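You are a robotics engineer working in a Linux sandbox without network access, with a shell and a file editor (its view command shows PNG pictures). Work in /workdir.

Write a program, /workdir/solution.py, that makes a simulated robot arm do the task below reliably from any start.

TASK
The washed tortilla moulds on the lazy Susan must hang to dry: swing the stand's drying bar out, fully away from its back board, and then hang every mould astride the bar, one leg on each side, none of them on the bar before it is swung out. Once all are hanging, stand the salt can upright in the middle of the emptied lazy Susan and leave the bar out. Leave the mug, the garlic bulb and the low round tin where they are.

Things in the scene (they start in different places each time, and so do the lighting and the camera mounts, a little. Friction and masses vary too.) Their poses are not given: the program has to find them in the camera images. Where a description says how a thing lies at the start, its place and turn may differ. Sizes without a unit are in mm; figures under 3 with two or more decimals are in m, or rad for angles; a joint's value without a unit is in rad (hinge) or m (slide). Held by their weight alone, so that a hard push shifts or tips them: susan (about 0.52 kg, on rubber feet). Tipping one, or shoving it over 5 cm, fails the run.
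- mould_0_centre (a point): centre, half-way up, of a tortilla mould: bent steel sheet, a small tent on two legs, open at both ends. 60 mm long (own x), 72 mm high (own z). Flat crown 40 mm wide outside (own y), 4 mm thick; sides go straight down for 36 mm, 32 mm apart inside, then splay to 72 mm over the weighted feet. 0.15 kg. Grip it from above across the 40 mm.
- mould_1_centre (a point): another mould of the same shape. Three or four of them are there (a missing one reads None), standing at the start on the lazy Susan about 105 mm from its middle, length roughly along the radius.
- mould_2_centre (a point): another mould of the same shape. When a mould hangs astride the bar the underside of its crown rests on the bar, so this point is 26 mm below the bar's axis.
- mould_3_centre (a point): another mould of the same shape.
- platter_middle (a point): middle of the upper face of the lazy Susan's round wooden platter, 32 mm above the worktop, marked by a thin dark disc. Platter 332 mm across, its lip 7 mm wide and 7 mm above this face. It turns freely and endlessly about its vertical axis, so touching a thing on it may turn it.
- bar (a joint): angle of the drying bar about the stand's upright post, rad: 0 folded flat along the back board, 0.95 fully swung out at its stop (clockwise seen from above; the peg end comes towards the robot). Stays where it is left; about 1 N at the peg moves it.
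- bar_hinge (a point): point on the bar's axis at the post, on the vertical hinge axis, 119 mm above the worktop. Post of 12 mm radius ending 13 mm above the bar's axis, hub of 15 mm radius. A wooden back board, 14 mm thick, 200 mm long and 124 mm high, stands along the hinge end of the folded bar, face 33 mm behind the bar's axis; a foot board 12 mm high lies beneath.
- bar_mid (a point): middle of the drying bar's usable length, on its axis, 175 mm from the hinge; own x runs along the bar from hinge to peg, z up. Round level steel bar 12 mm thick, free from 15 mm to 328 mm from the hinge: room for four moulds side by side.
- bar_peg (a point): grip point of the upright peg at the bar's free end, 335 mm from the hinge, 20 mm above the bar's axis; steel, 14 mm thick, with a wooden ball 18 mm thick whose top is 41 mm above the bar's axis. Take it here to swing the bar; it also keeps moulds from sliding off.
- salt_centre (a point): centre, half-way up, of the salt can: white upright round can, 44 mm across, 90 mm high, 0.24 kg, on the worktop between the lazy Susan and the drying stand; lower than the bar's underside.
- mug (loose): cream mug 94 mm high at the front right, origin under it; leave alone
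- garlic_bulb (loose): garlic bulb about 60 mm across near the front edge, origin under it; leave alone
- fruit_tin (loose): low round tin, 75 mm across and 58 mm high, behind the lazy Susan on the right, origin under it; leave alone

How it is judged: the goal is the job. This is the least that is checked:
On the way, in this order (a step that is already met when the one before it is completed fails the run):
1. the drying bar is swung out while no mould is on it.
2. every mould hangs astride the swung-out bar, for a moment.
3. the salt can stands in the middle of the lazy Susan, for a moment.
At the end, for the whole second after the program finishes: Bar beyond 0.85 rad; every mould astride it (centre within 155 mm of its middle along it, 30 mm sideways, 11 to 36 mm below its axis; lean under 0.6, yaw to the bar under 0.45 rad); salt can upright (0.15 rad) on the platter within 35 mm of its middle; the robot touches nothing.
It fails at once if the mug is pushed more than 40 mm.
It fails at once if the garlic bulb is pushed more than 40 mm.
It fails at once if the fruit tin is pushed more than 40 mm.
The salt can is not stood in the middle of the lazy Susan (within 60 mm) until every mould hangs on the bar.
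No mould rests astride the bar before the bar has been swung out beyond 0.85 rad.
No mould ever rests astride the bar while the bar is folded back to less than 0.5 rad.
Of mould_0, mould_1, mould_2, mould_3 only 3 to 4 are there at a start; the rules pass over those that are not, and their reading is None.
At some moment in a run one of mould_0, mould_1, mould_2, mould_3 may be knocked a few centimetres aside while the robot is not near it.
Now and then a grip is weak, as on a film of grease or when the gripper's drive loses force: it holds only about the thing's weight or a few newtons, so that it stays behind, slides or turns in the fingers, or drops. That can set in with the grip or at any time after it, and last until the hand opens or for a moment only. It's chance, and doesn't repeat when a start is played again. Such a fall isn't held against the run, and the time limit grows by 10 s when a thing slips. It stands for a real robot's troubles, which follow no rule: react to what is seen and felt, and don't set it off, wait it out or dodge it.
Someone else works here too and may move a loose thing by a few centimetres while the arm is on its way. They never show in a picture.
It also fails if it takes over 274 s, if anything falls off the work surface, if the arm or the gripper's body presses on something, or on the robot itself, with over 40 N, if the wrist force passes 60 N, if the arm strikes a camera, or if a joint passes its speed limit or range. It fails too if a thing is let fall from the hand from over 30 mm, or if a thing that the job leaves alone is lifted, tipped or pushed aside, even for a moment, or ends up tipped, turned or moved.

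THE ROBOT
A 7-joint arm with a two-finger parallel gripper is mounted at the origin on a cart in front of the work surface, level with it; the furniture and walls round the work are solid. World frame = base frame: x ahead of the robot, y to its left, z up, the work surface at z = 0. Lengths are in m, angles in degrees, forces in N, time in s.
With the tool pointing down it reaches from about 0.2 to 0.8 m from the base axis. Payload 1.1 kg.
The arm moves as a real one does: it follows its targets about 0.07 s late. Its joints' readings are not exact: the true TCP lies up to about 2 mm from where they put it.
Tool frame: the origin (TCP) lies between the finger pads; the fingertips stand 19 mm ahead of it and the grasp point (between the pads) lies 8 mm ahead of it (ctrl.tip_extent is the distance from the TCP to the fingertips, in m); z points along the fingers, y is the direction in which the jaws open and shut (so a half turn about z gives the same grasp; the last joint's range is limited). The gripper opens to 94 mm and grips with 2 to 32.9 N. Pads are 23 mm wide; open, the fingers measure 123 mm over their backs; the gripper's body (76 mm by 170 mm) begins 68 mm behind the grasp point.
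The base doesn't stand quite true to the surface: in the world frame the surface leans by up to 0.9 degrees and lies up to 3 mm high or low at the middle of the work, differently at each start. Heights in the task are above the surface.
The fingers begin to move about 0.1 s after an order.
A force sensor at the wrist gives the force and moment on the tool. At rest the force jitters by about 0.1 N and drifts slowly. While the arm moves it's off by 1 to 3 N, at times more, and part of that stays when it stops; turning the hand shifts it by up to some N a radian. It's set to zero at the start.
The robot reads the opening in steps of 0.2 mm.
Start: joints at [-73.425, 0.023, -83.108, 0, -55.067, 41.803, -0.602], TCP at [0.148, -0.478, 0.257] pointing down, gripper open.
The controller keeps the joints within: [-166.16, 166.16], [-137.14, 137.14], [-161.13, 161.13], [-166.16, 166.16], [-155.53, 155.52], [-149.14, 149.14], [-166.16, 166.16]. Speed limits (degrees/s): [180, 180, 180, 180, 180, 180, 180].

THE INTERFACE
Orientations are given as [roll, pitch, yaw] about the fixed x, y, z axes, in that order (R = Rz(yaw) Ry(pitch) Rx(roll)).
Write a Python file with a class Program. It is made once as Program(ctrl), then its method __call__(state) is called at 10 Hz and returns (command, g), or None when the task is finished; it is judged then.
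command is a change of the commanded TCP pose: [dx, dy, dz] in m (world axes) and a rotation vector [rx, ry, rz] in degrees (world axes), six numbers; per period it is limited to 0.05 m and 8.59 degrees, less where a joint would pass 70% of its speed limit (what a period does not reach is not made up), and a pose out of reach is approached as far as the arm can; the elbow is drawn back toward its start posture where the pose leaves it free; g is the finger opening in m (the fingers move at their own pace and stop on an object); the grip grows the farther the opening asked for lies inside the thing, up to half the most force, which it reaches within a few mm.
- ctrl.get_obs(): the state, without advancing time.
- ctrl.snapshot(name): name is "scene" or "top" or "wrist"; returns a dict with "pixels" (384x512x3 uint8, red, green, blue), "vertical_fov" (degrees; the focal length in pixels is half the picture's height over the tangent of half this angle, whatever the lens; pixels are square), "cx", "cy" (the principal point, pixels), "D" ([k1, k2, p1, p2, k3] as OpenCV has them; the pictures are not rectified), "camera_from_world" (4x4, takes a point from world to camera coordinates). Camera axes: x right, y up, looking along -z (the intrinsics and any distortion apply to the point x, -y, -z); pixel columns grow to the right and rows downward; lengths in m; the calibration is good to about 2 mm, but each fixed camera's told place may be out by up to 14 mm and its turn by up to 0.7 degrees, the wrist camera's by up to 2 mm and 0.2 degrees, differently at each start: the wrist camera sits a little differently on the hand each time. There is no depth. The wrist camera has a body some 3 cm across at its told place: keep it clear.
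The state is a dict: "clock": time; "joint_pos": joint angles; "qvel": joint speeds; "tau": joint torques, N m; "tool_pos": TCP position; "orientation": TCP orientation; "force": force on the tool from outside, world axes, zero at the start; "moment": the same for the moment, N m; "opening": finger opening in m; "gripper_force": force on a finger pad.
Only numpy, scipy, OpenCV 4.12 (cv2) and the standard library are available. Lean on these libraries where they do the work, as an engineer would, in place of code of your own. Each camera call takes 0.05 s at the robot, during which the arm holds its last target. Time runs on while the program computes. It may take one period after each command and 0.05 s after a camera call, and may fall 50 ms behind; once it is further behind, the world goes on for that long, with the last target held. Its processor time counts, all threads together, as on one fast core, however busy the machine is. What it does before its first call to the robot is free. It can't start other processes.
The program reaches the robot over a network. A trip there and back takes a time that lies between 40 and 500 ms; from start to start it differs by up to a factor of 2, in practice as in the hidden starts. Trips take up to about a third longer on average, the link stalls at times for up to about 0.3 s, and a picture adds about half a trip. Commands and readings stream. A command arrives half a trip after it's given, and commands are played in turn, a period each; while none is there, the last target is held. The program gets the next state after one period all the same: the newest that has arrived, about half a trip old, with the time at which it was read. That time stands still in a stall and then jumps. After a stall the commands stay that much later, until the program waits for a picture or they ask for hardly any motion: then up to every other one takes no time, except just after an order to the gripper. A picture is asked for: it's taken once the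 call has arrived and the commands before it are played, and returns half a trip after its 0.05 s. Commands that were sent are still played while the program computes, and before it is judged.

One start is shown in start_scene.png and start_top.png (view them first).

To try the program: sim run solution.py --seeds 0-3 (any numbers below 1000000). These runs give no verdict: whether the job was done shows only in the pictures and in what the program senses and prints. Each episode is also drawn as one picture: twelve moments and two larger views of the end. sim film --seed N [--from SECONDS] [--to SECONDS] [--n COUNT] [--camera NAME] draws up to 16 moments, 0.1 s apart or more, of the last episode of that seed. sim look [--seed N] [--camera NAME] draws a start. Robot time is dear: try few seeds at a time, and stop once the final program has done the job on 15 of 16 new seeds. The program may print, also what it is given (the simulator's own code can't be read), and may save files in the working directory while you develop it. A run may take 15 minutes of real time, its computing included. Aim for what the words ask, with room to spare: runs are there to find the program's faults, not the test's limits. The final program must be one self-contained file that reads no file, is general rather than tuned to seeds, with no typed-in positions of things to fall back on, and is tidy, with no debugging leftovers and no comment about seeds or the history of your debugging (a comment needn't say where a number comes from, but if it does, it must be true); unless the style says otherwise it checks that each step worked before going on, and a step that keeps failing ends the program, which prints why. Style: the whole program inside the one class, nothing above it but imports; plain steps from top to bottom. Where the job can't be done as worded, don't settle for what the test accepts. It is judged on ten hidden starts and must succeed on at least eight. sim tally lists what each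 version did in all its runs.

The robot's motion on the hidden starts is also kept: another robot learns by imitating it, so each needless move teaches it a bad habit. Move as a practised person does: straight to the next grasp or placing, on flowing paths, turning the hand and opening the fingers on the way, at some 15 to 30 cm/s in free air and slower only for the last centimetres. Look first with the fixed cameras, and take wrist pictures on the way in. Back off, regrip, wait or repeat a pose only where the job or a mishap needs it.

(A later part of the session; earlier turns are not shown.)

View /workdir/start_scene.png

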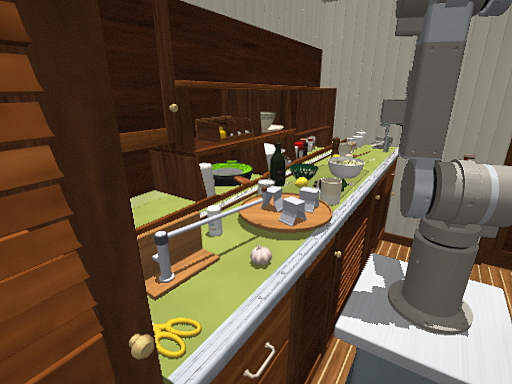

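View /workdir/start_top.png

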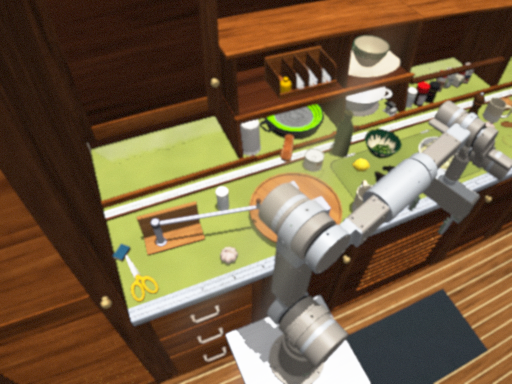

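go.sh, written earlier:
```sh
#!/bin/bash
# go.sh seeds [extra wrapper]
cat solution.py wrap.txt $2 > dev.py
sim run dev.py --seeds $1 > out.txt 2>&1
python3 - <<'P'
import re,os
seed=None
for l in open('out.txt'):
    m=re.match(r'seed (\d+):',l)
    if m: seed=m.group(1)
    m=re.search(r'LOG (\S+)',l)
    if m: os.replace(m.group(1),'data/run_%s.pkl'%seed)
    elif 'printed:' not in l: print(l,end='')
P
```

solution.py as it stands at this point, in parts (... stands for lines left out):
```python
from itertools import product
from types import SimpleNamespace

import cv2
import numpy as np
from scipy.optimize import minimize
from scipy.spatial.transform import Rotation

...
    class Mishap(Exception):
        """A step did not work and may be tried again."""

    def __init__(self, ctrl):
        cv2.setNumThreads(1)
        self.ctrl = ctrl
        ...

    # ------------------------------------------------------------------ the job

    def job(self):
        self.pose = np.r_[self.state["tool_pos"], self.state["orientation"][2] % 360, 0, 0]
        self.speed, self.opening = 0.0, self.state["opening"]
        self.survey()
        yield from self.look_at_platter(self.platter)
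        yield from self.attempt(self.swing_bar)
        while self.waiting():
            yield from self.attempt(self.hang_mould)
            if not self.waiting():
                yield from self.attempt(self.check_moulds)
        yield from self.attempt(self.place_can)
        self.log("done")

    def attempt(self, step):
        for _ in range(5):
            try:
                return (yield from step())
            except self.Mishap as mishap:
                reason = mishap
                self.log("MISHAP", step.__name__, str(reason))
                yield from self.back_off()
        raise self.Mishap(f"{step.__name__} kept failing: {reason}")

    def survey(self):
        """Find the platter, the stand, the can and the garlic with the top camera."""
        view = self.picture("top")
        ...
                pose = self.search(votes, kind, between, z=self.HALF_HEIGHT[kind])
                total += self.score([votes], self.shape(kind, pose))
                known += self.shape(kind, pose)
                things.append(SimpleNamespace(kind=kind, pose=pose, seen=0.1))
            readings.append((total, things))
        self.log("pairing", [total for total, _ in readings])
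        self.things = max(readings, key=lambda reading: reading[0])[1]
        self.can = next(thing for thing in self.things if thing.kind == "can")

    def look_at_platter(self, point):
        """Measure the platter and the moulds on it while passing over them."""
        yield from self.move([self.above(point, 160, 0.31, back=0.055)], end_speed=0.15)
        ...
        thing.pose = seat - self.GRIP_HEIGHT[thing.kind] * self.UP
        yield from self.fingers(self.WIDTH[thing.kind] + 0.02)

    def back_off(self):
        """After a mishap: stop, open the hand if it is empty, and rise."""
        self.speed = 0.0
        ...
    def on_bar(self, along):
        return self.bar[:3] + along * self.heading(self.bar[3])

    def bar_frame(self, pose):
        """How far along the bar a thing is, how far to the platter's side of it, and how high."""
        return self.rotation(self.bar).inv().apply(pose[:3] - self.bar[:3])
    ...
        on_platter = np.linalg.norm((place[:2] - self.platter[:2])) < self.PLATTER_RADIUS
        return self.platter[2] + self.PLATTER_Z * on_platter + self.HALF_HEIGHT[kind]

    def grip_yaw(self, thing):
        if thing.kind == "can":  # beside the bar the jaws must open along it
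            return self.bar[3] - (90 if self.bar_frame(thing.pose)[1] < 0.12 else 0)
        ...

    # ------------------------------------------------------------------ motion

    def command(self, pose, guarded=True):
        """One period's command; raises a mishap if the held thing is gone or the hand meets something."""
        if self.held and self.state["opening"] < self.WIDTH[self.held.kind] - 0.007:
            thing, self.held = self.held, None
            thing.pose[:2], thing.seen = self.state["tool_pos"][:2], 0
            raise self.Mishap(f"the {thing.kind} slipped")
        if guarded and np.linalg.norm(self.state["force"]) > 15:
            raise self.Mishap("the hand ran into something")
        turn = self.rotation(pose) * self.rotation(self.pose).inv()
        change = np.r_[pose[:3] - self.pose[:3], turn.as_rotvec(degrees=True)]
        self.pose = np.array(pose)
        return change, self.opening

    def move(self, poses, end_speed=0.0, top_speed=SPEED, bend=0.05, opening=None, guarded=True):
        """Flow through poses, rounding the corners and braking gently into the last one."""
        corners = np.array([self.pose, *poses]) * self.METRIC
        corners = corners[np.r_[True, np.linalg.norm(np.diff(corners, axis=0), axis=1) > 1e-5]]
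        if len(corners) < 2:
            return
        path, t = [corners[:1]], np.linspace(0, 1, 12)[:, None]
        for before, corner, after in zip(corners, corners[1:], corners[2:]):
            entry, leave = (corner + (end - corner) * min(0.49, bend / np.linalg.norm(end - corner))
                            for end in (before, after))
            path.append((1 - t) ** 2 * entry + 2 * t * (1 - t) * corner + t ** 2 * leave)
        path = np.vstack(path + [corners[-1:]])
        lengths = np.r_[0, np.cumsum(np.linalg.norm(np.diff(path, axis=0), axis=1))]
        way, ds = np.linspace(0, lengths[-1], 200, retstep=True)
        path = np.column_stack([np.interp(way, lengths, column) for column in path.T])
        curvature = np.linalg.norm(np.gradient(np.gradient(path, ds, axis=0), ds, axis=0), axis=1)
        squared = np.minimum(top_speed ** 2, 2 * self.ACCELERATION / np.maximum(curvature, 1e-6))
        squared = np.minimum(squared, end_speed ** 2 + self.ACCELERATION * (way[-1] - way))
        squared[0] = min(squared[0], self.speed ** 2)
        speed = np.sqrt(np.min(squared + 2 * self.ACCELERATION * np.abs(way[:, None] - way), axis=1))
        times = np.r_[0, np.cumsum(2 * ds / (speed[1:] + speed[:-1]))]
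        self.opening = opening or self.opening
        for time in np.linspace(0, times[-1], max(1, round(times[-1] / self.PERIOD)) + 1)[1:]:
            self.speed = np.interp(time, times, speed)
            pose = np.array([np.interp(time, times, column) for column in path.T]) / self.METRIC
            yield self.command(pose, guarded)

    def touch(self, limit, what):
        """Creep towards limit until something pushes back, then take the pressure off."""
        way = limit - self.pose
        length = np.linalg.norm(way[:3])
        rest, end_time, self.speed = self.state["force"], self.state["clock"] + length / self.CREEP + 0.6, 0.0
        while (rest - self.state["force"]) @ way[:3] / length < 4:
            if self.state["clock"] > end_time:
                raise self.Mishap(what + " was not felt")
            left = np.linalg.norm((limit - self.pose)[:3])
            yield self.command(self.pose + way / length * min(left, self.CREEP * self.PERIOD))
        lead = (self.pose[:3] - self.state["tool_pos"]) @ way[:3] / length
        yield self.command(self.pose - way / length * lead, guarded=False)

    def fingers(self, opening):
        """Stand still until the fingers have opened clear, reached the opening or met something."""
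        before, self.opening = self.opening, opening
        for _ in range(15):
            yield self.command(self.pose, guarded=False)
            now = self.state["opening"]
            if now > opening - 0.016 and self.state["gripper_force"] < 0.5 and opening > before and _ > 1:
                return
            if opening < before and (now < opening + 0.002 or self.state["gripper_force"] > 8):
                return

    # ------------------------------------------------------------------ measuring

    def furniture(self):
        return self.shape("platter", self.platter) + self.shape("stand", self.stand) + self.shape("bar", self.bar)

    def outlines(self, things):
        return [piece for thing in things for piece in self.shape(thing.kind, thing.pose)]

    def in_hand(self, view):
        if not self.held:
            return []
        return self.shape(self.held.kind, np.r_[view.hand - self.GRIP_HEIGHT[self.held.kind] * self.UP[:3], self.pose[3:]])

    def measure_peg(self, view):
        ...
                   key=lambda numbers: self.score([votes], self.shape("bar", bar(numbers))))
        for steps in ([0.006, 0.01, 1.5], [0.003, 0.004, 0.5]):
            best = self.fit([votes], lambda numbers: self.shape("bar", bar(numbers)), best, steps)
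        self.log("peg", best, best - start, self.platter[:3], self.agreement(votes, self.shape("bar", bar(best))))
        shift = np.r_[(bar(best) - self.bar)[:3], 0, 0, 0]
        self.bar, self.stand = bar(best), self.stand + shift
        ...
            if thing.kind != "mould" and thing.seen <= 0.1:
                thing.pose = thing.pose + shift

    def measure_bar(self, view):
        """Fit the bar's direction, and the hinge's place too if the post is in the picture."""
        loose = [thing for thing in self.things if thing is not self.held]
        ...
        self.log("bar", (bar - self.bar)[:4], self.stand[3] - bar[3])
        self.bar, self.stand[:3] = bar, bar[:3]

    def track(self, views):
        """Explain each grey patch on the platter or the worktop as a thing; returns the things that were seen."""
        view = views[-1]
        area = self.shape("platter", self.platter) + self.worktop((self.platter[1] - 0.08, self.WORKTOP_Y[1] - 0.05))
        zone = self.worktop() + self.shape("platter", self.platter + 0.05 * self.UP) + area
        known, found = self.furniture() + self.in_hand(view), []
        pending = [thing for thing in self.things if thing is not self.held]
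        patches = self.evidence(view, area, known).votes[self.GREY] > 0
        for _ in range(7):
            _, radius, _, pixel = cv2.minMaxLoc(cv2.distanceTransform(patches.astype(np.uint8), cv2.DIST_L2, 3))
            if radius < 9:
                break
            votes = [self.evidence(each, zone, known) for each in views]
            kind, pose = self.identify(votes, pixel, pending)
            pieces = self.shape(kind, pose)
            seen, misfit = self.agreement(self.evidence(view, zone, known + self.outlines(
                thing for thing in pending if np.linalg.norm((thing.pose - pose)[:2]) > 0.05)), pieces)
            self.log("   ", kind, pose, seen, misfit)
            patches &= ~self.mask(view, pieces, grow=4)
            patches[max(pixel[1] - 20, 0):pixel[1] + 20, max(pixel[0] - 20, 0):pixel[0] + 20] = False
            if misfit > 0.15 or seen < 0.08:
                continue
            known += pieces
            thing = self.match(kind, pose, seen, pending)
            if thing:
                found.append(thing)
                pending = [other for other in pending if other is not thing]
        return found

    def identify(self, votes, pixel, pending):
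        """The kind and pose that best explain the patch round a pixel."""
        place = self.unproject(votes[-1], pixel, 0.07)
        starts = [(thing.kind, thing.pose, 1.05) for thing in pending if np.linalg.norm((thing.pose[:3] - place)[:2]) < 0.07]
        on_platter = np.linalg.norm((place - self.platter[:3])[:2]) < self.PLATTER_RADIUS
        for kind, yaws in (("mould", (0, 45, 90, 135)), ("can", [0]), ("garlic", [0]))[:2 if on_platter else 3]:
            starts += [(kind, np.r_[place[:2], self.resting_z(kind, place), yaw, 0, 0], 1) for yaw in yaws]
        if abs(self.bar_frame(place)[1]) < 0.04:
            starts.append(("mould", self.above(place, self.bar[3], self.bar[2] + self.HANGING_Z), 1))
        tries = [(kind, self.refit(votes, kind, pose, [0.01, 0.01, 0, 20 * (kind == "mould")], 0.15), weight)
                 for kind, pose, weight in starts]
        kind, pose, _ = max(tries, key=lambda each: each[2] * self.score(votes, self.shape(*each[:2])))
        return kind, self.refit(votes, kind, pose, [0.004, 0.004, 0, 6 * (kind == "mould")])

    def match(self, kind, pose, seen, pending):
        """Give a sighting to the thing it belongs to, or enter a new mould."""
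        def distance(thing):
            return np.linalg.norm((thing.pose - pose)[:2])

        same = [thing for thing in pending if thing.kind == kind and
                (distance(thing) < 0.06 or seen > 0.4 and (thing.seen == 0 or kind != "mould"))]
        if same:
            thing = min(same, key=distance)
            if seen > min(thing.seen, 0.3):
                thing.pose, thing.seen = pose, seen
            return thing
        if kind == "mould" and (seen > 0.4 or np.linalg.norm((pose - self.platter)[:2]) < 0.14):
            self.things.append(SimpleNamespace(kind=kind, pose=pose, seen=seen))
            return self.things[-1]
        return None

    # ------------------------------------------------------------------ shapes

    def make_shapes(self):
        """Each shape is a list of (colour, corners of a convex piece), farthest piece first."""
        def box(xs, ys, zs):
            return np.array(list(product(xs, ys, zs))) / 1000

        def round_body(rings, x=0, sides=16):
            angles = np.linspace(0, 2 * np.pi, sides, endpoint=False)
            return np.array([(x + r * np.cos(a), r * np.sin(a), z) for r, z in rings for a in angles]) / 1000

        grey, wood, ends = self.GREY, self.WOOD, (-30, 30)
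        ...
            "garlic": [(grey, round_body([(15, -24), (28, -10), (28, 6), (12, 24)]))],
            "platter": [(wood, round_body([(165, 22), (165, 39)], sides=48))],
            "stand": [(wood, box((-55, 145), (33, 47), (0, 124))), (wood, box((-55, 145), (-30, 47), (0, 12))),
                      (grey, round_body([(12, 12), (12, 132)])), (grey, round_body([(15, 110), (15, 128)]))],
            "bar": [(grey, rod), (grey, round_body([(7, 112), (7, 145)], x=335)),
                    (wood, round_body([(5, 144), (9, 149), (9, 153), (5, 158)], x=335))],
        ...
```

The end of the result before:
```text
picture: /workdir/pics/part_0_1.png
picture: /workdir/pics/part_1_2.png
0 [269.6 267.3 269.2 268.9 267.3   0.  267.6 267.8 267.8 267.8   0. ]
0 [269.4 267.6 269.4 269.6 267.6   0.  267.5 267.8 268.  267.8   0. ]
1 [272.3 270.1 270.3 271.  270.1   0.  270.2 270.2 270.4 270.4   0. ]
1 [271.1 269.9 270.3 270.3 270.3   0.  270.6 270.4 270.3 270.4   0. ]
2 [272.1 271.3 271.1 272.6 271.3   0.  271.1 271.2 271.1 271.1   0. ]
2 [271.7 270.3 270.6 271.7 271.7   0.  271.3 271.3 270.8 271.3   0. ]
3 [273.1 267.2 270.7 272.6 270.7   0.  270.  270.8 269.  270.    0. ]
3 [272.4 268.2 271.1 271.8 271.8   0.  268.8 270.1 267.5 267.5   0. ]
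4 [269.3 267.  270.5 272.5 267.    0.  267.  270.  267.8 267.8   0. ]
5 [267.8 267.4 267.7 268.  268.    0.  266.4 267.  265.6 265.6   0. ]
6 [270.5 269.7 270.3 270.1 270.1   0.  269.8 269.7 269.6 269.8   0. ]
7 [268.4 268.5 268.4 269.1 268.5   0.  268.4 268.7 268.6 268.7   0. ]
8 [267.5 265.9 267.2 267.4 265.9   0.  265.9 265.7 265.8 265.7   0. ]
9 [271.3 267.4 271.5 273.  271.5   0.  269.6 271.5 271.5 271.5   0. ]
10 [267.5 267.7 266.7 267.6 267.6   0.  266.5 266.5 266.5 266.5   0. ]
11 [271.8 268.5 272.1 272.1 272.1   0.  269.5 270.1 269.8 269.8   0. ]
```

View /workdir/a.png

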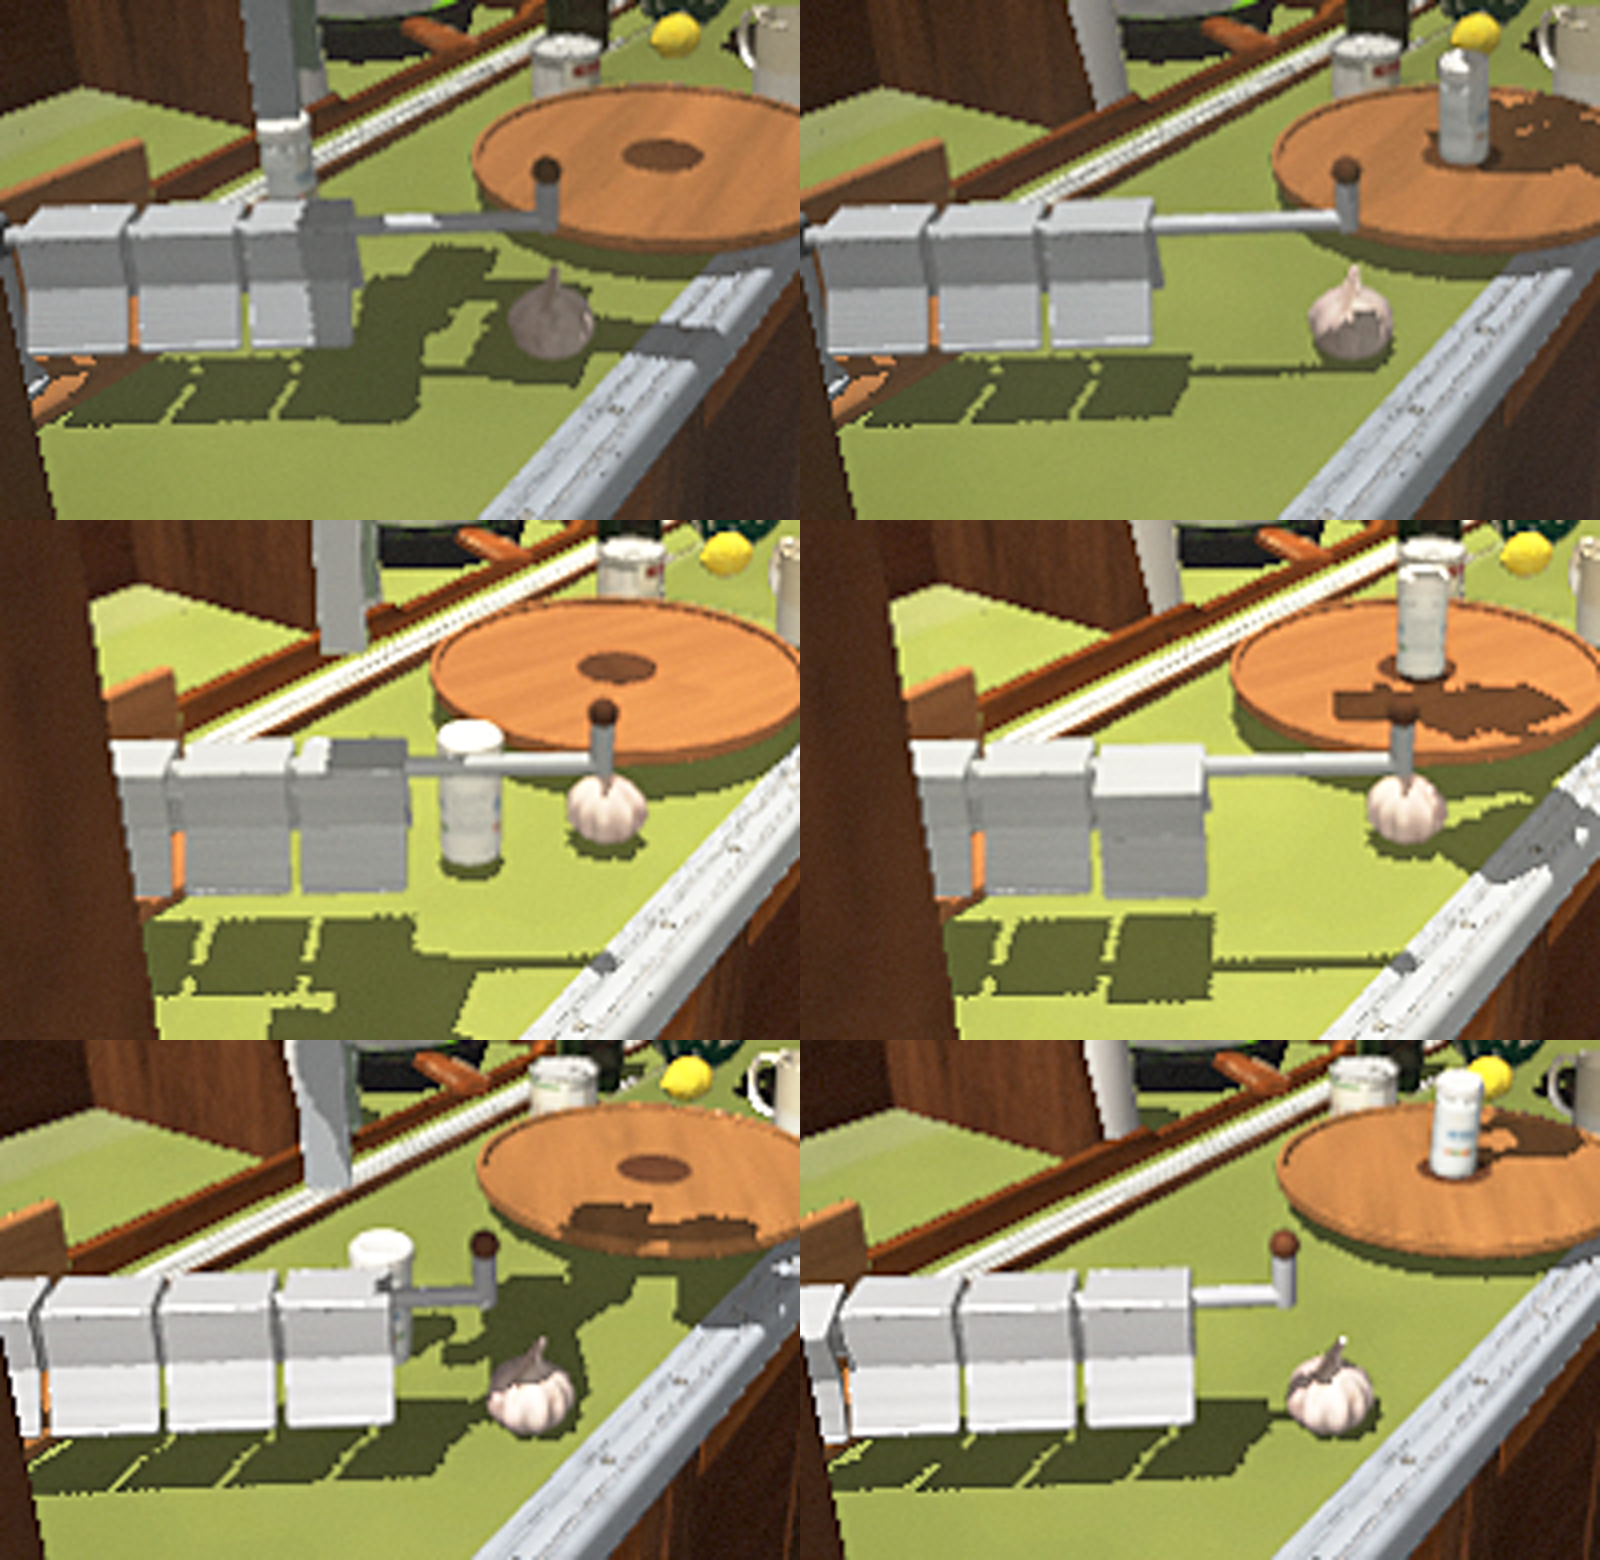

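```bash
cd /workdir; python3 - <<'E'
s=open('solution.py').read()
def between(a,b,new):
    global s
    i=s.index(a); j=s.index(b,i); s=s[:i]+new+s[j:]
between("    def job(self):","    def survey(self):",'''    def job(self):
        self.pose = np.r_[self.state["tool_pos"], self.state["orientation"][2] % 360, 0, 0]
        self.speed, self.opening = 0.0, self.state["opening"]
        self.survey()
        yield from self.attempt(self.look_at_platter)
        yield from self.attempt(self.swing_bar)
        yield from self.attempt(self.hang_moulds, tries=12)
        yield from self.attempt(self.place_can)
        self.log("done")

    def attempt(self, step, tries=5):
        for _ in range(tries):
            try:
                return (yield from step())
            except self.Mishap as mishap:
                reason = mishap
                self.log("MISHAP", step.__name__, str(reason))
                yield from self.back_off()
        raise self.Mishap(f"{step.__name__} kept failing: {reason}")

''')
s=s.replace('things.append(SimpleNamespace(kind=kind, pose=pose, seen=0.1))','things.append(self.Thing(kind, pose, seen=0.1))').replace('''        self.log("pairing", [total for total, _ in readings])\n''','')
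s=s.replace('''    def __init__(self, ctrl):''','''    @dataclass(eq=False)
    class Thing:
        kind: str
        pose: np.ndarray
        seen: float            # share of its outline in the picture that gave the pose; 0 while it is lost
        handled: bool = False

    def __init__(self, ctrl):''').replace("from itertools","from dataclasses import dataclass\nfrom itertools")
between("    def look_at_platter(","    def back_off(self):",'''    def look_at_platter(self):
        """Measure the platter and the moulds on it while passing over them."""
        yield from self.move([self.raised(self.CLEAR_Z), self.above(self.platter, 160, 0.31, back=0.055)], end_speed=0.15)
        view = self.picture("wrist")
        self.platter = self.refit([self.evidence(view, self.worktop())], "platter", self.platter, [0.01, 0.01, 0.004])
        self.track([view])

    def swing_bar(self):
        """Take the peg loosely between the fingers and lead it round until the stop is felt."""
        look = self.above(self.on_bar(0.3), 185, 0.26, back=0.045)
        yield from self.move([self.raised(self.CLEAR_Z), look], end_speed=0.1, opening=0.05)
        view = self.picture("wrist")
        self.measure_peg(view)
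        self.track([view])
        grip = self.peg_pose(self.bar[3])
        yield from self.move([grip + 0.06 * self.UP, grip])
        yield from self.close(0.020)
        stop = self.stand[3] - self.SWING
        arc = [self.peg_pose(angle) for angle in np.linspace(self.bar[3], stop - 6, 14)[1:]]
        try:
            yield from self.move(arc, top_speed=0.22, creep=np.radians(7.2) * self.PEG_RADIUS)
        finally:
            reach = self.state["tool_pos"] - self.bar[:3]
            self.bar[3] = np.degrees(np.arctan2(reach[1], reach[0])) % 360
        self.log("swung", self.stand[3] - self.bar[3], np.hypot(*reach[:2]))
        self.stand[3] = self.bar[3] + self.SWING
        yield from self.let_go(0.045)

    def hang_moulds(self):
        while self.waiting():
            if not self.held:
                yield from self.pick(max(self.waiting(), key=lambda mould: (not mould.seen, mould.pose[1])))
            if self.held:
                yield from self.hang()
        yield from self.check_moulds()

    def hang(self):
        """Carry the held mould to the bar, look at the bar on the way in, and lower the mould astride it."""
        yield from self.move([self.raised(0.225), self.beside_bar(self.free_slot(), 0.235)], end_speed=0.12)
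        view = self.picture("wrist")
        self.track([view])
        self.measure_bar(view)
        z = self.bar[2] + self.HANGING_Z + self.GRIP_HEIGHT["mould"]
        seat = self.above(self.on_bar(self.free_slot()), self.bar[3], z)
        self.bar[2] += np.clip((yield from self.put_down(seat, [seat + 0.11 * self.UP])), -0.005, 0.005)

    def check_moulds(self):
        """See that the last mould hangs too and that none is left on the platter."""
        yield from self.move([self.raised(0.2), self.beside_bar(self.bar_frame(self.pose)[0], 0.225)], end_speed=0.1)
        self.track([self.picture("wrist")])
        self.picture("scene")
        if self.waiting():
            raise self.Mishap("a mould does not hang on the bar")

    def place_can(self):
        if not self.held:
            yield from self.pick(self.can)
        seat = self.above(self.platter, self.pose[3], self.resting_z("can", self.platter) + self.GRIP_HEIGHT["can"])
        yield from self.put_down(seat, [self.raised(seat[2] + 0.05), seat + 0.045 * self.UP])
        yield from self.move([self.raised(0.19), self.above(self.platter, self.pose[3], 0.21, back=0.03)])
        self.track([self.picture("wrist")])
        self.picture("top"), self.picture("scene")

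    # ------------------------------------------------------------------ handling

    def pick(self, thing):
        """Reach for a thing, take a last look at it on the way in, and grip it."""
        views = [] if thing.seen else (yield from self.look_for(thing))
        if thing not in self.things or self.hangs(thing):
            return
        width = self.WIDTH[thing.kind]
        look = self.above(thing.pose, self.grip_yaw(thing), 0.2, back=0.035)
        yield from self.move([self.raised(self.CLEAR_Z), look], end_speed=0.1, opening=width + 0.028)
        if thing not in self.track(views + [self.picture("wrist")]):
            thing.seen = 0
        if thing.seen < 0.3:
            raise self.Mishap(f"the {thing.kind} is not where it was")
        grip = self.above(thing.pose, self.grip_yaw(thing), thing.pose[2] + self.GRIP_HEIGHT[thing.kind])
        yield from self.move([grip + 0.06 * self.UP, grip])
        yield from self.close(width - 0.01)
        if abs(self.state["opening"] - width) > 0.004:
            thing.seen = 0
            raise self.Mishap(f"the fingers did not close on the {thing.kind}")
        self.held, thing.handled = thing, True

    def look_for(self, thing):
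        """Look round for a lost thing, first where it was last; returns the view that shows it."""
        spots = [np.array([x, y, 0]) for x in (0.44, 0.6) for y in (self.platter[1], self.stand[1] - 0.15)]
        for spot in [thing.pose] + sorted(spots, key=lambda spot: np.linalg.norm((spot - thing.pose[:3])[:2])):
            yield from self.move([self.raised(self.CLEAR_Z), self.above(spot, 185, 0.3, back=0.06)], opening=0.07)
            view = self.picture("wrist")
            self.track([view])
            if thing.seen:
                return [view]
            if thing.kind == "mould" and not thing.handled:  # it was an old sighting of another mould
                self.things.remove(thing)
                return []
        raise self.Mishap(f"the {thing.kind} is nowhere to be seen")

    def put_down(self, seat, via):
        """Lower the held thing until it is felt to rest, and let go; returns how far above the seat that was."""
        yield from self.move([*via, seat - 0.012 * self.UP], bend=0.035, creep=0.018)
        thing, self.held, rest = self.held, None, self.pose[2] - seat[2]
        self.log("seated", rest)
        thing.pose = seat - self.GRIP_HEIGHT[thing.kind] * self.UP
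        yield from self.let_go(self.WIDTH[thing.kind] + 0.02)
        return rest

''')
s=s.replace('''    def bar_frame(self, pose):''','''    def beside_bar(self, along, z):
        """The hand on the platter's side of the bar, from where the wrist camera sees past what it holds."""
        return self.above(self.on_bar(along) + 0.05 * self.heading(self.bar[3] + 90), self.bar[3], z)

    def bar_frame(self, pose):''')
between("    def command(self","    # ------------------------------------------------------------------ measuring",'''    def command(self, pose, guarded=True):
        """One period's command; raises a mishap if the held thing is gone or the hand meets something."""
        if self.held and self.state["opening"] < self.WIDTH[self.held.kind] - 0.007:
            thing, self.held = self.held, None
            if np.linalg.norm((self.state["tool_pos"] - thing.pose[:3])[:2]) > 0.02:
                thing.pose[:2], thing.seen = self.state["tool_pos"][:2], 0
            raise self.Mishap(f"the {thing.kind} slipped")
        if guarded and np.linalg.norm(self.state["force"]) > 15:
            raise self.Mishap("the hand ran into something")
        turn = self.rotation(pose) * self.rotation(self.pose).inv()
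        change = np.r_[pose[:3] - self.pose[:3], turn.as_rotvec(degrees=True)]
        self.pose = np.array(pose)
        return change, self.opening

    def trajectory(self, poses, end_speed, top_speed, bend, creep):
        """Pose, speed and way left for each period: corners rounded, gentle braking into the end."""
        corners = np.array([self.pose, *poses]) * self.METRIC
        corners = corners[np.r_[True, np.linalg.norm(np.diff(corners, axis=0), axis=1) > 1e-5]]
        if len(corners) < 2:
            return []
        path, t = [corners[:1]], np.linspace(0, 1, 12)[:, None]
        for before, corner, after in zip(corners, corners[1:], corners[2:]):
            entry, leave = (corner + (end - corner) * min(0.49, bend / np.linalg.norm(end - corner))
                            for end in (before, after))
            path.append((1 - t) ** 2 * entry + 2 * t * (1 - t) * corner + t ** 2 * leave)
        path = np.vstack(path + [corners[-1:]])
        lengths = np.r_[0, np.cumsum(np.linalg.norm(np.diff(path, axis=0), axis=1))]
        way, ds = np.linspace(0, lengths[-1], 200, retstep=True)
        path = interp1d(lengths, path, axis=0)(way)
        curvature = np.linalg.norm(np.gradient(np.gradient(path, ds, axis=0), ds, axis=0), axis=1)
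        squared = np.minimum(top_speed ** 2, 2 * self.ACCELERATION / np.maximum(curvature, 1e-6))
        braking = self.ACCELERATION * np.maximum(way[-1] - way - creep, 0)
        squared = np.minimum(squared, (self.CREEP if creep else end_speed) ** 2 + braking)
        squared[0] = min(squared[0], self.speed ** 2)
        speed = np.sqrt(np.min(squared + 2 * self.ACCELERATION * np.abs(way[:, None] - way), axis=1))
        times = np.r_[0, np.cumsum(2 * ds / (speed[1:] + speed[:-1]))]
        ticks = np.linspace(0, times[-1], max(1, round(times[-1] / self.PERIOD)) + 1)[1:]
        rows = interp1d(times, np.c_[path / self.METRIC, speed, way[-1] - way], axis=0)(ticks)
        return [(row[:6], row[6], row[7]) for row in rows]

    def move(self, poses, end_speed=0.0, top_speed=SPEED, bend=0.05, creep=0.0, opening=None, guarded=True):
        """Flow through poses. With creep, go slowly for that last stretch and stop where contact is felt."""
        self.opening = opening or self.opening
        periods, forces = self.trajectory(poses, end_speed, top_speed, bend, creep), []
        for pose, self.speed, left in periods + periods[-1:] * (4 if creep else 0):
            forces.append(self.state["force"])
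            if creep and left < creep + 0.02:
                way = self.pose[:3] - self.state["tool_pos"] if left == 0 else pose[:3] - self.pose[:3]
                way = way / np.linalg.norm(way)
                if (np.median(forces[-9:], axis=0) - forces[-1]) @ way > 4.5:
                    self.speed, lead = 0.0, (self.pose[:3] - self.state["tool_pos"]) @ way
                    yield self.command(self.pose - np.r_[lead * way, 0, 0, 0], guarded=False)
                    return
            yield self.command(pose, guarded)
        if creep:
            raise self.Mishap("the expected contact was not felt")

    def close(self, opening):
        """Stand still until the fingers have closed to an opening or rest on something."""
        self.opening, start = opening, self.state["opening"]
        for _ in range(15):
            last = self.state["opening"]
            yield self.command(self.pose, guarded=False)
            now = self.state["opening"]
            if now < opening + 0.003 or self.state["gripper_force"] > 8 or last - 0.0005 < now < start - 0.005:
                return

    def let_go(self, opening):
        """Stand still until the fingers have begun to open."""
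        self.opening, start = opening, self.state["opening"]
        for _ in range(15):
            yield self.command(self.pose, guarded=False)
            if self.state["opening"] > start + 0.002:
                return

''')
s=s.replace("from scipy.optimize","from scipy.interpolate import interp1d\nfrom scipy.optimize")
between('''        self.log("peg",''',"    def measure_bar(",'''        seen, _ = self.agreement(votes, self.shape("bar", bar(best))[:1])
        self.log("peg", best, best - start, self.platter[:3], seen)
        if seen < 0.12:
            raise self.Mishap("the bar is not where it was")
        shift = np.r_[(bar(best) - self.bar)[:3], 0, 0, 0]
        self.bar, self.stand = bar(best), self.stand + shift
        for thing in self.things:
            if thing.kind != "mould" and thing.seen == 0.1:
                thing.pose = thing.pose + shift

        def foot(numbers):  # turned about its front corner, which is the part in view
            return self.shape("foot", np.r_[numbers[:2], self.stand[2], numbers[2], 0, 0])

        corner = self.stand[:3] + self.rotation(self.stand).apply([0.145, -0.03, 0])
        tries = [self.fit([votes], foot, np.r_[corner[:2], self.stand[3] + turn], [0.004, 0.004, 2]) for turn in (-3, 0, 3)]
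        self.log("foot", np.array(tries)[:, 2], self.stand[3])
        self.stand[3] = max(tries, key=lambda numbers: self.score([votes], foot(numbers)))[2]

''')
between("    def track(self","    # ------------------------------------------------------------------ shapes",'''    def track(self, views):
        """Explain each grey patch on the platter or the worktop as a thing; returns the things that were seen."""
        view, found = views[-1], []
        area = self.shape("platter", self.platter) + self.worktop((self.platter[1] - 0.08, self.WORKTOP_Y[1] - 0.05))
        zone = self.worktop() + self.shape("platter", self.platter + 0.05 * self.UP) + area
        known = self.furniture() + self.in_hand(view)
        pending = [thing for thing in self.things if thing is not self.held]
        patches = self.evidence(view, area, known).votes[self.GREY] > 0
        for _ in range(7):
            _, radius, _, pixel = cv2.minMaxLoc(cv2.distanceTransform(patches.astype(np.uint8), cv2.DIST_L2, 3))
            if radius < 9:
                break
            place = self.unproject(view, pixel, 0.07)
            others = [thing for thing in pending if thing.seen and self.apart(thing.pose, place) > 0.05]
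            votes = [self.evidence(each, zone, known + self.outlines(others)) for each in views]
            kind, pose, seen, misfit = self.identify(votes, place, pending)
            self.log("   ", kind, pose, seen, misfit)
            patches &= ~self.mask(view, self.shape(kind, pose), grow=4)
            patches[max(pixel[1] - 20, 0):pixel[1] + 20, max(pixel[0] - 20, 0):pixel[0] + 20] = False
            thing = misfit < 0.15 and seen > 0.08 and self.match(kind, pose, seen, pending)
            if thing:
                found.append(thing)
                known += self.shape(kind, pose)
                pending = [other for other in pending if other is not thing]
        return found

    def identify(self, votes, place, pending):
        """The kind and pose that best explain the patch at a place, and how well they do."""
        near = [thing for thing in pending if self.apart(thing.pose, place) < 0.07 and thing.seen]
        lost = {thing.kind for thing in pending if not thing.seen}
        unsettled = lost | {thing.kind for thing in near if self.lean(thing.pose) > 1}
        on_platter = self.apart(place, self.platter) < self.PLATTER_RADIUS
        kinds = {"mould"} | lost | {thing.kind for thing in near} if on_platter else self.HALF_HEIGHT
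        expected = [(thing.kind, thing.pose) for thing in near]
        standing = [(kind, np.r_[place[:2], self.resting_z(kind, place), yaw, 0, 0])
                    for kind in kinds for yaw in ((0, 60, 120) if kind == "mould" else [0])]
        if abs(self.bar_frame(place)[1]) < 0.04:
            standing.append(("mould", self.above(place, self.bar[3], self.bar[2] + self.HANGING_Z)))
        fallen = [(kind, self.laid(kind, np.r_[place, yaw, pitch, roll])) for kind, pitch, roll in self.FALLEN
                  if kind in unsettled for yaw in range(0, 360, 45)]
        tries = []
        for starts in filter(None, (expected, standing + fallen)):
            tries += [(kind, self.refit(votes, kind, pose, [0.008, 0.008, 0, 15 * (kind == "mould" or any(pose[4:]))], 0.15))
                      for kind, pose in starts]
            kind, pose = max(tries, key=lambda each: self.score(votes, self.shape(*each)))
            pose = self.refit(votes, kind, pose, [0.003, 0.003, 0, 4 * (kind == "mould")], 0.1)
            seen, misfit = self.agreement(votes[-1], self.shape(kind, pose))
            if misfit < 0.07 and seen > 0.08 and not unsettled:
                break
        if kind in unsettled and misfit > 0.05:  # it may lean on something
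            for _ in range(3):
                pose = self.refit(votes, kind, pose, [0.005, 0.005, 0.005, 10, 10, 10])
            seen, misfit = self.agreement(votes[-1], self.shape(kind, pose))
        return kind, pose, seen, misfit

    def match(self, kind, pose, seen, pending):
        """Give a sighting to the thing it belongs to, or enter a new mould."""
        same = [thing for thing in pending if thing.kind == kind and
                (thing.seen and self.apart(thing.pose, pose) < 0.06 or seen > 0.3 and (not thing.seen or kind != "mould"))]
        if same:
            thing = min(same, key=lambda thing: self.apart(thing.pose, pose))
            if seen > min(thing.seen, 0.3):
                thing.pose, thing.seen = pose, seen
            return thing
        if kind == "mould" and self.apart(pose, self.platter) < 0.15:
            self.things.append(self.Thing(kind, pose, seen))
            return self.things[-1]
        return None

''')
s=s.replace('''    def grip_yaw(self, thing):''','''    def laid(self, kind, pose):
        """The pose moved up or down until the thing rests on the platter or the worktop."""
        lowest = min(corners[:, 2].min() for _, corners in self.shape(kind, pose))
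        return pose + (self.resting_z(kind, pose) - self.HALF_HEIGHT[kind] - lowest) * self.UP

    def lean(self, pose):
        return np.degrees(np.arccos(np.clip(self.rotation(pose).as_matrix()[2, 2], -1, 1)))

    @staticmethod
    def apart(one, other):
        return np.hypot(one[0] - other[0], one[1] - other[1])

    def grip_yaw(self, thing):''')
s=s.replace('''    CLEAR_Z =''','''    FALLEN = (("mould", 0, 102.5), ("mould", 90, 0), ("can", 90, 0))  # pitch and roll at rest
    CLEAR_Z =''')
s=s.replace('''(grey, round_body([(12, 12), (12, 132)])), (grey, round_body([(15, 110), (15, 128)]))],''','''(grey, box((-11, 11), (0, 33), (12, 70))), (grey, round_body([(15, 12), (12, 132)])),
                      (grey, round_body([(15, 110), (15, 128)]))],
            "foot": [(wood, box((-200, 0), (63, 77), (0, 124))), (wood, box((-200, 0), (0, 77), (0, 12)))],''')
open('solution.py','w').write(s)
w=open('wrap.txt').read()
w=w.replace("return pickle.loads(pickle.dumps({k: getattr(s, k) for k in ('platter','stand','bar','things','held','can') if hasattr(s, k)}))","""m = {k: getattr(s, k).copy() for k in ('platter','stand','bar') if hasattr(s, k)}
        m['things'] = [SimpleNamespace(**dict(vars(t), pose=t.pose.copy())) for t in s.things]
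        m['held'] = m['things'][s.things.index(s.held)] if s.held else None
        return m""")
open('wrap.txt','w').write(w)
E
./go.sh 3-6
```

```text
seed 3: ran (48.08 s, 0.58 s of it while the program computed)
  peaks (forces smoothed over 0.04 s; joint_speed as a share of its limit): {'wrist_N': 18.27, 'joint_speed': 0.5}; upsets: ['salt was moved 25 mm at 3.0 s', 'mould_3 knocked at 29.9 s']
    2.1     mould [ 0.4881 -0.1899  0.0643 93.2815  0.      0.    ] 0.9925 0.0202
    2.1     mould [ 0.4769 -0.2898  0.0643 -5.8818  0.      0.    ] 0.978 0.0356
    2.1     mould [ 0.4533 -0.0957  0.0643 92.1386  0.      0.    ] 0.8496 0.0382
    2.1     can [0.5044 0.0397 0.045  0.     0.     0.    ] 0.8371 0.047
    2.1     garlic [0.4052 0.0421 0.024  0.     0.     0.    ] 0.6636 0.045
    2.1     mould [  0.3751  -0.2103   0.0643 -12.4901   0.       0.    ] 0.4118 0.0407
    3.3 peg [  0.5942  -0.0792 261.9283] [-0.0097  0.0072 -0.8738] [ 0.4552 -0.1987 -0.0037] 0.6598
    3.3 foot [268.9307 268.9785 269.0861] 270.802
    3.3     can [0.4901 0.0596 0.045  0.     0.     0.    ] 0.4403 0.0217
    7.6 swung 55.2909 0.3348
    9.4     mould [ 0.455  -0.0977  0.0643 91.2972  0.      0.    ] 0.7208 0.0148
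    13.0 bar [ 0.0015  0.0013  0.     -0.8886] 55.3196
    14.6 seated 0.0038
    17.2     mould [ 0.3788 -0.2194  0.0643 -6.467   0.      0.    ] 0.8492 0.0445
    17.2     mould [ 0.4881 -0.1879  0.0643 98.3854  0.      0.    ] 0.7771 0.0135
    20.9     mould [  0.5957   0.2235   0.0893 214.4928   0.       0.    ] 0.7022 0.0184
    20.9 bar [0.     0.     0.     1.2625] 54.0571
    22.8 seated -0.0007
    25.2     mould [ 0.3774 -0.2185  0.0643 -7.2651  0.      0.    ] 0.754 0.0195
    25.2     mould [ 0.4872 -0.2887  0.0643 -0.0919  0.      0.    ] 0.1833 0.0317
    25.2     garlic [0.4075 0.0415 0.024  0.     0.     0.    ] 0.1994 0.0878
    28.9     mould [  0.5968   0.2228   0.0931 214.2189   0.       0.    ] 0.1653 0.0288
    28.9     mould [  0.543    0.1853   0.0931 214.1045   0.       0.    ] 0.6888 0.0293
    28.9 bar [0. 0. 0. 0.] 54.0571
    30.6 seated 0.0006
    33.1     mould [ 0.4735 -0.2624  0.0643 -1.3537  0.      0.    ] 0.876 0.0169
    36.6     garlic [0.4881 0.0522 0.0203 0.     0.     0.    ] 0.9031 0.0633
    36.6     mould [  0.5421   0.1861   0.0931 217.0586   0.       0.    ] 0.2095 0.0329
    36.6     mould [  0.4882   0.1483   0.0924 214.8616   0.       0.    ] 0.6906 0.0311
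    36.6 bar [0.     0.     0.     0.0656] 53.9915
    38.5 seated -0.002
    39.7     garlic [0.4901 0.0499 0.0203 0.     0.     0.    ] 0.8269 0.0715
    39.7     mould [  0.543    0.1864   0.0931 214.9325   0.       0.    ] 0.2125 0.0151
    39.7     mould [  0.4878   0.1489   0.0924 214.2063   0.       0.    ] 0.7043 0.0116
    39.7     mould [  0.4326   0.1115   0.093  213.8648   0.       0.    ] 0.5318 0.0179
    41.2     can [0.4923 0.0611 0.045  0.     0.     0.    ] 0.9109 0.0211
    41.2     mould [  0.5437   0.1899   0.0893 214.6445   0.       0.    ] 0.2974 0.0022
    41.2     mould [  0.599    0.2274   0.0893 214.3203   0.       0.    ] 0.1605 0.0079
    41.2     mould [  0.4879   0.1507   0.0924 215.0474   0.       0.    ] 0.2764 0.0098
    41.2     garlic [0.4068 0.0437 0.0203 0.     0.     0.    ] 0.2411 0.1423
    45.1 seated 0.0031
    46.3     can [  0.455   -0.1992   0.0733 124.127    0.       0.    ] 0.765 0.0234
    46.3 done
seed 4: ran (52.3 s, 1.62 s of it while the program computed)
  peaks (forces smoothed over 0.04 s; joint_speed as a share of its limit): {'wrist_N': 22.46, 'joint_speed': 0.5}
    2.3     mould [ 0.5531 -0.2702  0.0689 39.6265  0.      0.    ] 0.5837 0.016
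    2.3     mould [  0.5774  -0.1449   0.0689 141.1799   0.       0.    ] 0.866 0.0312
    2.3     mould [ 0.4622 -0.1351  0.0689 -3.9994  0.      0.    ] 0.963 0.0471
    2.3     mould [ 0.4341 -0.2535  0.0689 66.9514  0.      0.    ] 0.9225 0.032
    2.3     can [0.6663 0.0225 0.0459 0.     0.     0.    ] 0.163 0.495
    2.3     garlic [0.4159 0.0336 0.024  0.     0.     0.    ] 0.3892 0.0705
    3.6 peg [  0.6117  -0.0454 264.501 ] [0.0272 0.0051 1.4073] [ 0.5053 -0.2097  0.0009] 0.6277
    3.6 foot [268.7059 268.8126 268.8361] 269.0936
    3.6     mould [  0.5768  -0.1455   0.0689 138.6556   0.       0.    ] 0.8484 0.0594
    3.6     can [0.6821 0.0235 0.0459 0.     0.     0.    ] 0.3582 0.029
    7.8 swung 54.7267 0.3349
    9.6     mould [ 0.5543 -0.2714  0.0689 38.7637  0.      0.    ] 0.2847 0.0029
    9.6     mould [ 0.4629 -0.1356  0.0689 -4.6792  0.      0.    ] 0.8689 0.0093
    9.6     garlic [0.418  0.0323 0.0249 0.     0.     0.    ] 0.928 0.1097
    9.6     mould [ 0.4349 -0.2562  0.0689 67.4265  0.      0.    ] 0.3194 0.0518
    9.6     mould [  0.5781  -0.1457   0.0689 141.5096   0.       0.    ] 0.0733 0.0128
    13.3 bar [ 0.0002 -0.0017  0.     -0.3257] 54.7567
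    15.2 seated -0.0017
    17.7     mould [ 0.5531 -0.2701  0.0689 40.1481  0.      0.    ] 0.6884 0.024
    17.7     mould [  0.5762  -0.1444   0.0689 140.996    0.       0.    ] 0.8472 0.0195
    17.7     mould [ 0.4326 -0.2573  0.0689 67.2702  0.      0.    ] 0.133 0.0175
    17.7     can [0.6827 0.0246 0.0459 0.     0.     0.    ] 0.3583 0.1009
    21.4     mould [  0.5971   0.2537   0.0939 214.1519   0.       0.    ] 0.676 0.0632
    21.4     can [0.6841 0.021  0.0459 0.     0.     0.    ] 0.3322 0.1248
    21.4 bar [ 0.      0.      0.     -0.0437] 54.8005
    23.2 seated 0.0019
    26.0     mould [ 0.5553 -0.2689  0.0689 40.4621  0.      0.    ] 0.8974 0.0423
    26.0     mould [ 0.4372 -0.2575  0.0689 68.9957  0.      0.    ] 0.7059 0.0203
    29.8     mould [  0.5405   0.2167   0.0922 213.9183   0.       0.    ] 0.7051 0.0172
    29.8     mould [  0.5961   0.2554   0.0939 215.0286   0.       0.    ] 0.1494 0.0375
    29.8     can [0.6835 0.0213 0.0459 0.     0.     0.    ] 0.2254 0.139
    29.8 bar [0.     0.     0.     0.2406] 54.5598
    31.7 seated -0.0014
    34.3     mould [ 0.5528 -0.27    0.0689 38.6846  0.      0.    ] 0.7241 0.0256
    37.8     mould [  0.5412   0.2171   0.0922 213.9905   0.       0.    ] 0.2385 0.0138
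    37.8     mould [  0.4868   0.1797   0.0941 213.7718   0.       0.    ] 0.6983 0.0283
    37.8     can [0.6835 0.0228 0.0459 0.     0.     0.    ] 0.1674 0.0895
    37.8 bar [0. 0. 0. 0.] 54.5598
    39.6 seated 0.002
    40.8     mould [  0.5412   0.2175   0.0922 214.2944   0.       0.    ] 0.2176 0.0095
    40.8     mould [  0.4865   0.1802   0.0941 213.2917   0.       0.    ] 0.6952 0.0146
    40.8     mould [  0.4308   0.1428   0.0928 213.5427   0.       0.    ] 0.5253 0.013
    40.8     can [0.6833 0.0225 0.0459 0.     0.     0.    ] 0.1215 0.0751
    42.1     garlic [0.6828 0.0174 0.0249 0.     0.     0.    ] 0.6584 0.0684
    42.1     mould [  0.5383   0.2185   0.0922 213.5654   0.       0.    ] 0.073 0.0104
    42.1     mould [  0.4493   0.2032   0.0369 213.9965   0.       0.    ] 0.0749 0.0024
    42.1 MISHAP place_can the can is not where it was
    44.0     mould [  0.5954   0.2558   0.0948 213.538    0.       0.    ] 0.5602 0.022
    44.0     mould [  0.5391   0.2172   0.0948 213.7581   0.       0.    ] 0.299 0.0062
    44.0     can [0.6842 0.0252 0.0459 0.     0.     0.    ] 0.6885 0.0366
    45.2     mould [  0.5384   0.2185   0.0922 212.9873   0.       0.    ] 0.1629 0.0072
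    45.2     can [0.6848 0.026  0.0459 0.     0.     0.    ] 0.6494 0.1148
    45.2     mould [  0.5957   0.255    0.0948 213.074    0.       0.    ] 0.0744 0.0281
    49.3 seated 0.0038
    50.5     can [  0.5046  -0.2111   0.0779 213.957    0.       0.    ] 0.706 0.1349
    50.5     garlic [0.4179 0.0336 0.0249 0.     0.     0.    ] 0.1061 0.0602
    50.5 done
seed 5: ran (41.27 s, 0.51 s of it while the program computed)
  peaks (forces smoothed over 0.04 s; joint_speed as a share of its limit): {'wrist_N': 14.06, 'joint_speed': 0.49}
    2.4     mould [ 0.5618 -0.1404  0.0649 91.3218  0.      0.    ] 0.9645 0.0307
    2.4     mould [ 0.5533 -0.2577  0.0649 51.7612  0.      0.    ] 0.8827 0.0328
    2.4     mould [ 0.4374 -0.1919  0.0649 97.5559  0.      0.    ] 0.7122 0.038
    3.6 peg [  0.5803  -0.0135 258.6101] [0.0077 0.0063 0.0863] [ 0.5169 -0.1791 -0.0031] 0.5324
    3.6 foot [266.3841 266.2329 266.3837] 267.5239
    3.6     mould [ 0.5613 -0.1419  0.0649 91.3442  0.      0.    ] 0.6533 0.0565
    3.6     can [0.5808 0.0255 0.0419 0.     0.     0.    ] 0.5195 0.0284
    7.8 swung 55.1873 0.3349
    10.1     mould [ 0.5624 -0.1387  0.0649 91.5626  0.      0.    ] 0.7861 0.0159
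    10.1     mould [ 0.438  -0.1915  0.0649 97.6767  0.      0.    ] 0.5619 0.0246
    13.8 bar [ 0.      0.0032  0.     -0.0163] 54.4473
    15.4 seated 0.0059
    18.3     mould [ 0.4394 -0.1915  0.0649 98.3603  0.      0.    ] 0.7457 0.0247
    22.1     mould [  0.5993   0.2896   0.0899 211.1783   0.       0.    ] 0.6982 0.0022
    22.1 bar [0.     0.     0.     0.9125] 53.5348
    23.8 seated 0.0012
    26.6     mould [ 0.554  -0.2561  0.0649 51.5858  0.      0.    ] 0.7607 0.0265
    30.4     mould [  0.6001   0.2904   0.0899 213.1788   0.       0.    ] 0.1716 0.0369
    30.4     mould [  0.5447   0.2541   0.0949 211.3144   0.       0.    ] 0.6833 0.0382
    30.4 bar [0.     0.     0.     0.0656] 53.4692
    32.1 seated 0.0006
    33.2     mould [  0.601    0.2905   0.0899 211.2275   0.       0.    ] 0.2282 0.0098
    33.2     mould [  0.5441   0.2553   0.0949 212.7776   0.       0.    ] 0.6948 0.0232
    33.2     mould [  0.4884   0.2197   0.096  211.8538   0.       0.    ] 0.5237 0.0241
    34.4     mould [  0.4888   0.221    0.096  211.9211   0.       0.    ] 0.2223 0.0126
    34.4     mould [  0.544    0.2563   0.0949 212.5596   0.       0.    ] 0.0664 0.0035
    34.4     can [0.5815 0.0267 0.0419 0.     0.     0.    ] 1.0016 0.0325
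    38.3 seated -0.0014
    39.5     can [  0.5189  -0.1792   0.0739 212.1582   0.       0.    ] 0.8094 0.0459
    39.5     garlic [0.3972 0.0436 0.0209 0.     0.     0.    ] 0.2621 0.0403
    39.5 done
seed 6: ran (42.66 s, 0.65 s of it while the program computed)
  peaks (forces smoothed over 0.04 s; joint_speed as a share of its limit): {'wrist_N': 14.36, 'joint_speed': 0.51}; upsets: ['mould_1 knocked at 17.7 s']
    1.9     mould [  0.5022  -0.3249   0.0703 154.5733   0.       0.    ] 0.9899 0.022
    1.9     mould [ 0.5205 -0.1864  0.0703 99.7115  0.      0.    ] 0.887 0.0339
    1.9     mould [  0.406   -0.2138   0.0703 120.4451   0.       0.    ] 0.7723 0.0256
    1.9     can [ 0.6241 -0.0791  0.0473  0.      0.      0.    ] 0.7109 0.0768
    3.5 peg [  0.6151  -0.0387 268.1866] [-0.0057 -0.0024 -0.2839] [ 0.4811 -0.2791  0.0023] 0.674
    3.5 foot [270.6238 270.327  270.4677] 271.4705
    3.5     can [ 0.6251 -0.0823  0.0473  0.      0.      0.    ] 0.9107 0.1195
    8.1 swung 56.018 0.3348
    10.4     mould [  0.4091  -0.2159   0.0703 120.0823   0.       0.    ] 0.9654 0.0293
    10.4     can [ 0.6253 -0.0811  0.0473  0.      0.      0.    ] 0.6787 0.0287
    10.4     mould [  0.5228  -0.1874   0.0703 100.0932   0.       0.    ] 0.7019 0.0193
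    14.2 bar [ 0.0009 -0.0004  0.     -0.7203] 55.1513
    15.9 seated 0.0012
    18.8     mould [  0.4049  -0.2177   0.0703 121.6053   0.       0.    ] 0.8333 0.0128
    18.8     can [ 0.6243 -0.0784  0.0473  0.      0.      0.    ] 0.1691 0.1056
    22.9     mould [  0.5829   0.276    0.0965 214.4631   0.       0.    ] 0.6767 0.1009
    22.9 bar [0.     0.     0.     0.5625] 54.5888
    24.8 seated -0.0011
    27.7     mould [  0.5052  -0.3235   0.0703 157.8225   0.       0.    ] 0.8869 0.0164
    31.8     mould [  0.5734   0.2633   0.0965 245.5699   0.       0.    ] 0.2295 0.1736
    31.8     mould [  0.5327   0.2313   0.0965 212.9313   0.       0.    ] 0.6983 0.0535
    31.8 bar [0.     0.     0.     0.1094] 54.4794
    33.4 seated 0.0026
    34.5     mould [  0.5758   0.2629   0.0981 243.5014   0.       0.    ] 0.2675 0.1867
    34.5     mould [  0.5318   0.2321   0.0965 214.4184   0.       0.    ] 0.6962 0.0254
    34.5     mould [  0.4768   0.1943   0.0955 212.5845   0.       0.    ] 0.5116 0.0127
    36.0     can [ 0.6261 -0.0823  0.0473  0.      0.      0.    ] 0.9297 0.0642
    39.8 seated 0.0026
    41.0     can [  0.4828  -0.2796   0.0793 214.2605   0.       0.    ] 0.7601 0.0813
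    41.0 done
seed 3 drawn, picture: /workdir/pics/film_24_3.png
seed 4 drawn, picture: /workdir/pics/film_24_4.png
seed 5 drawn, picture: /workdir/pics/film_24_5.png
seed 6 drawn, picture: /workdir/pics/film_24_6.png
4 run
```

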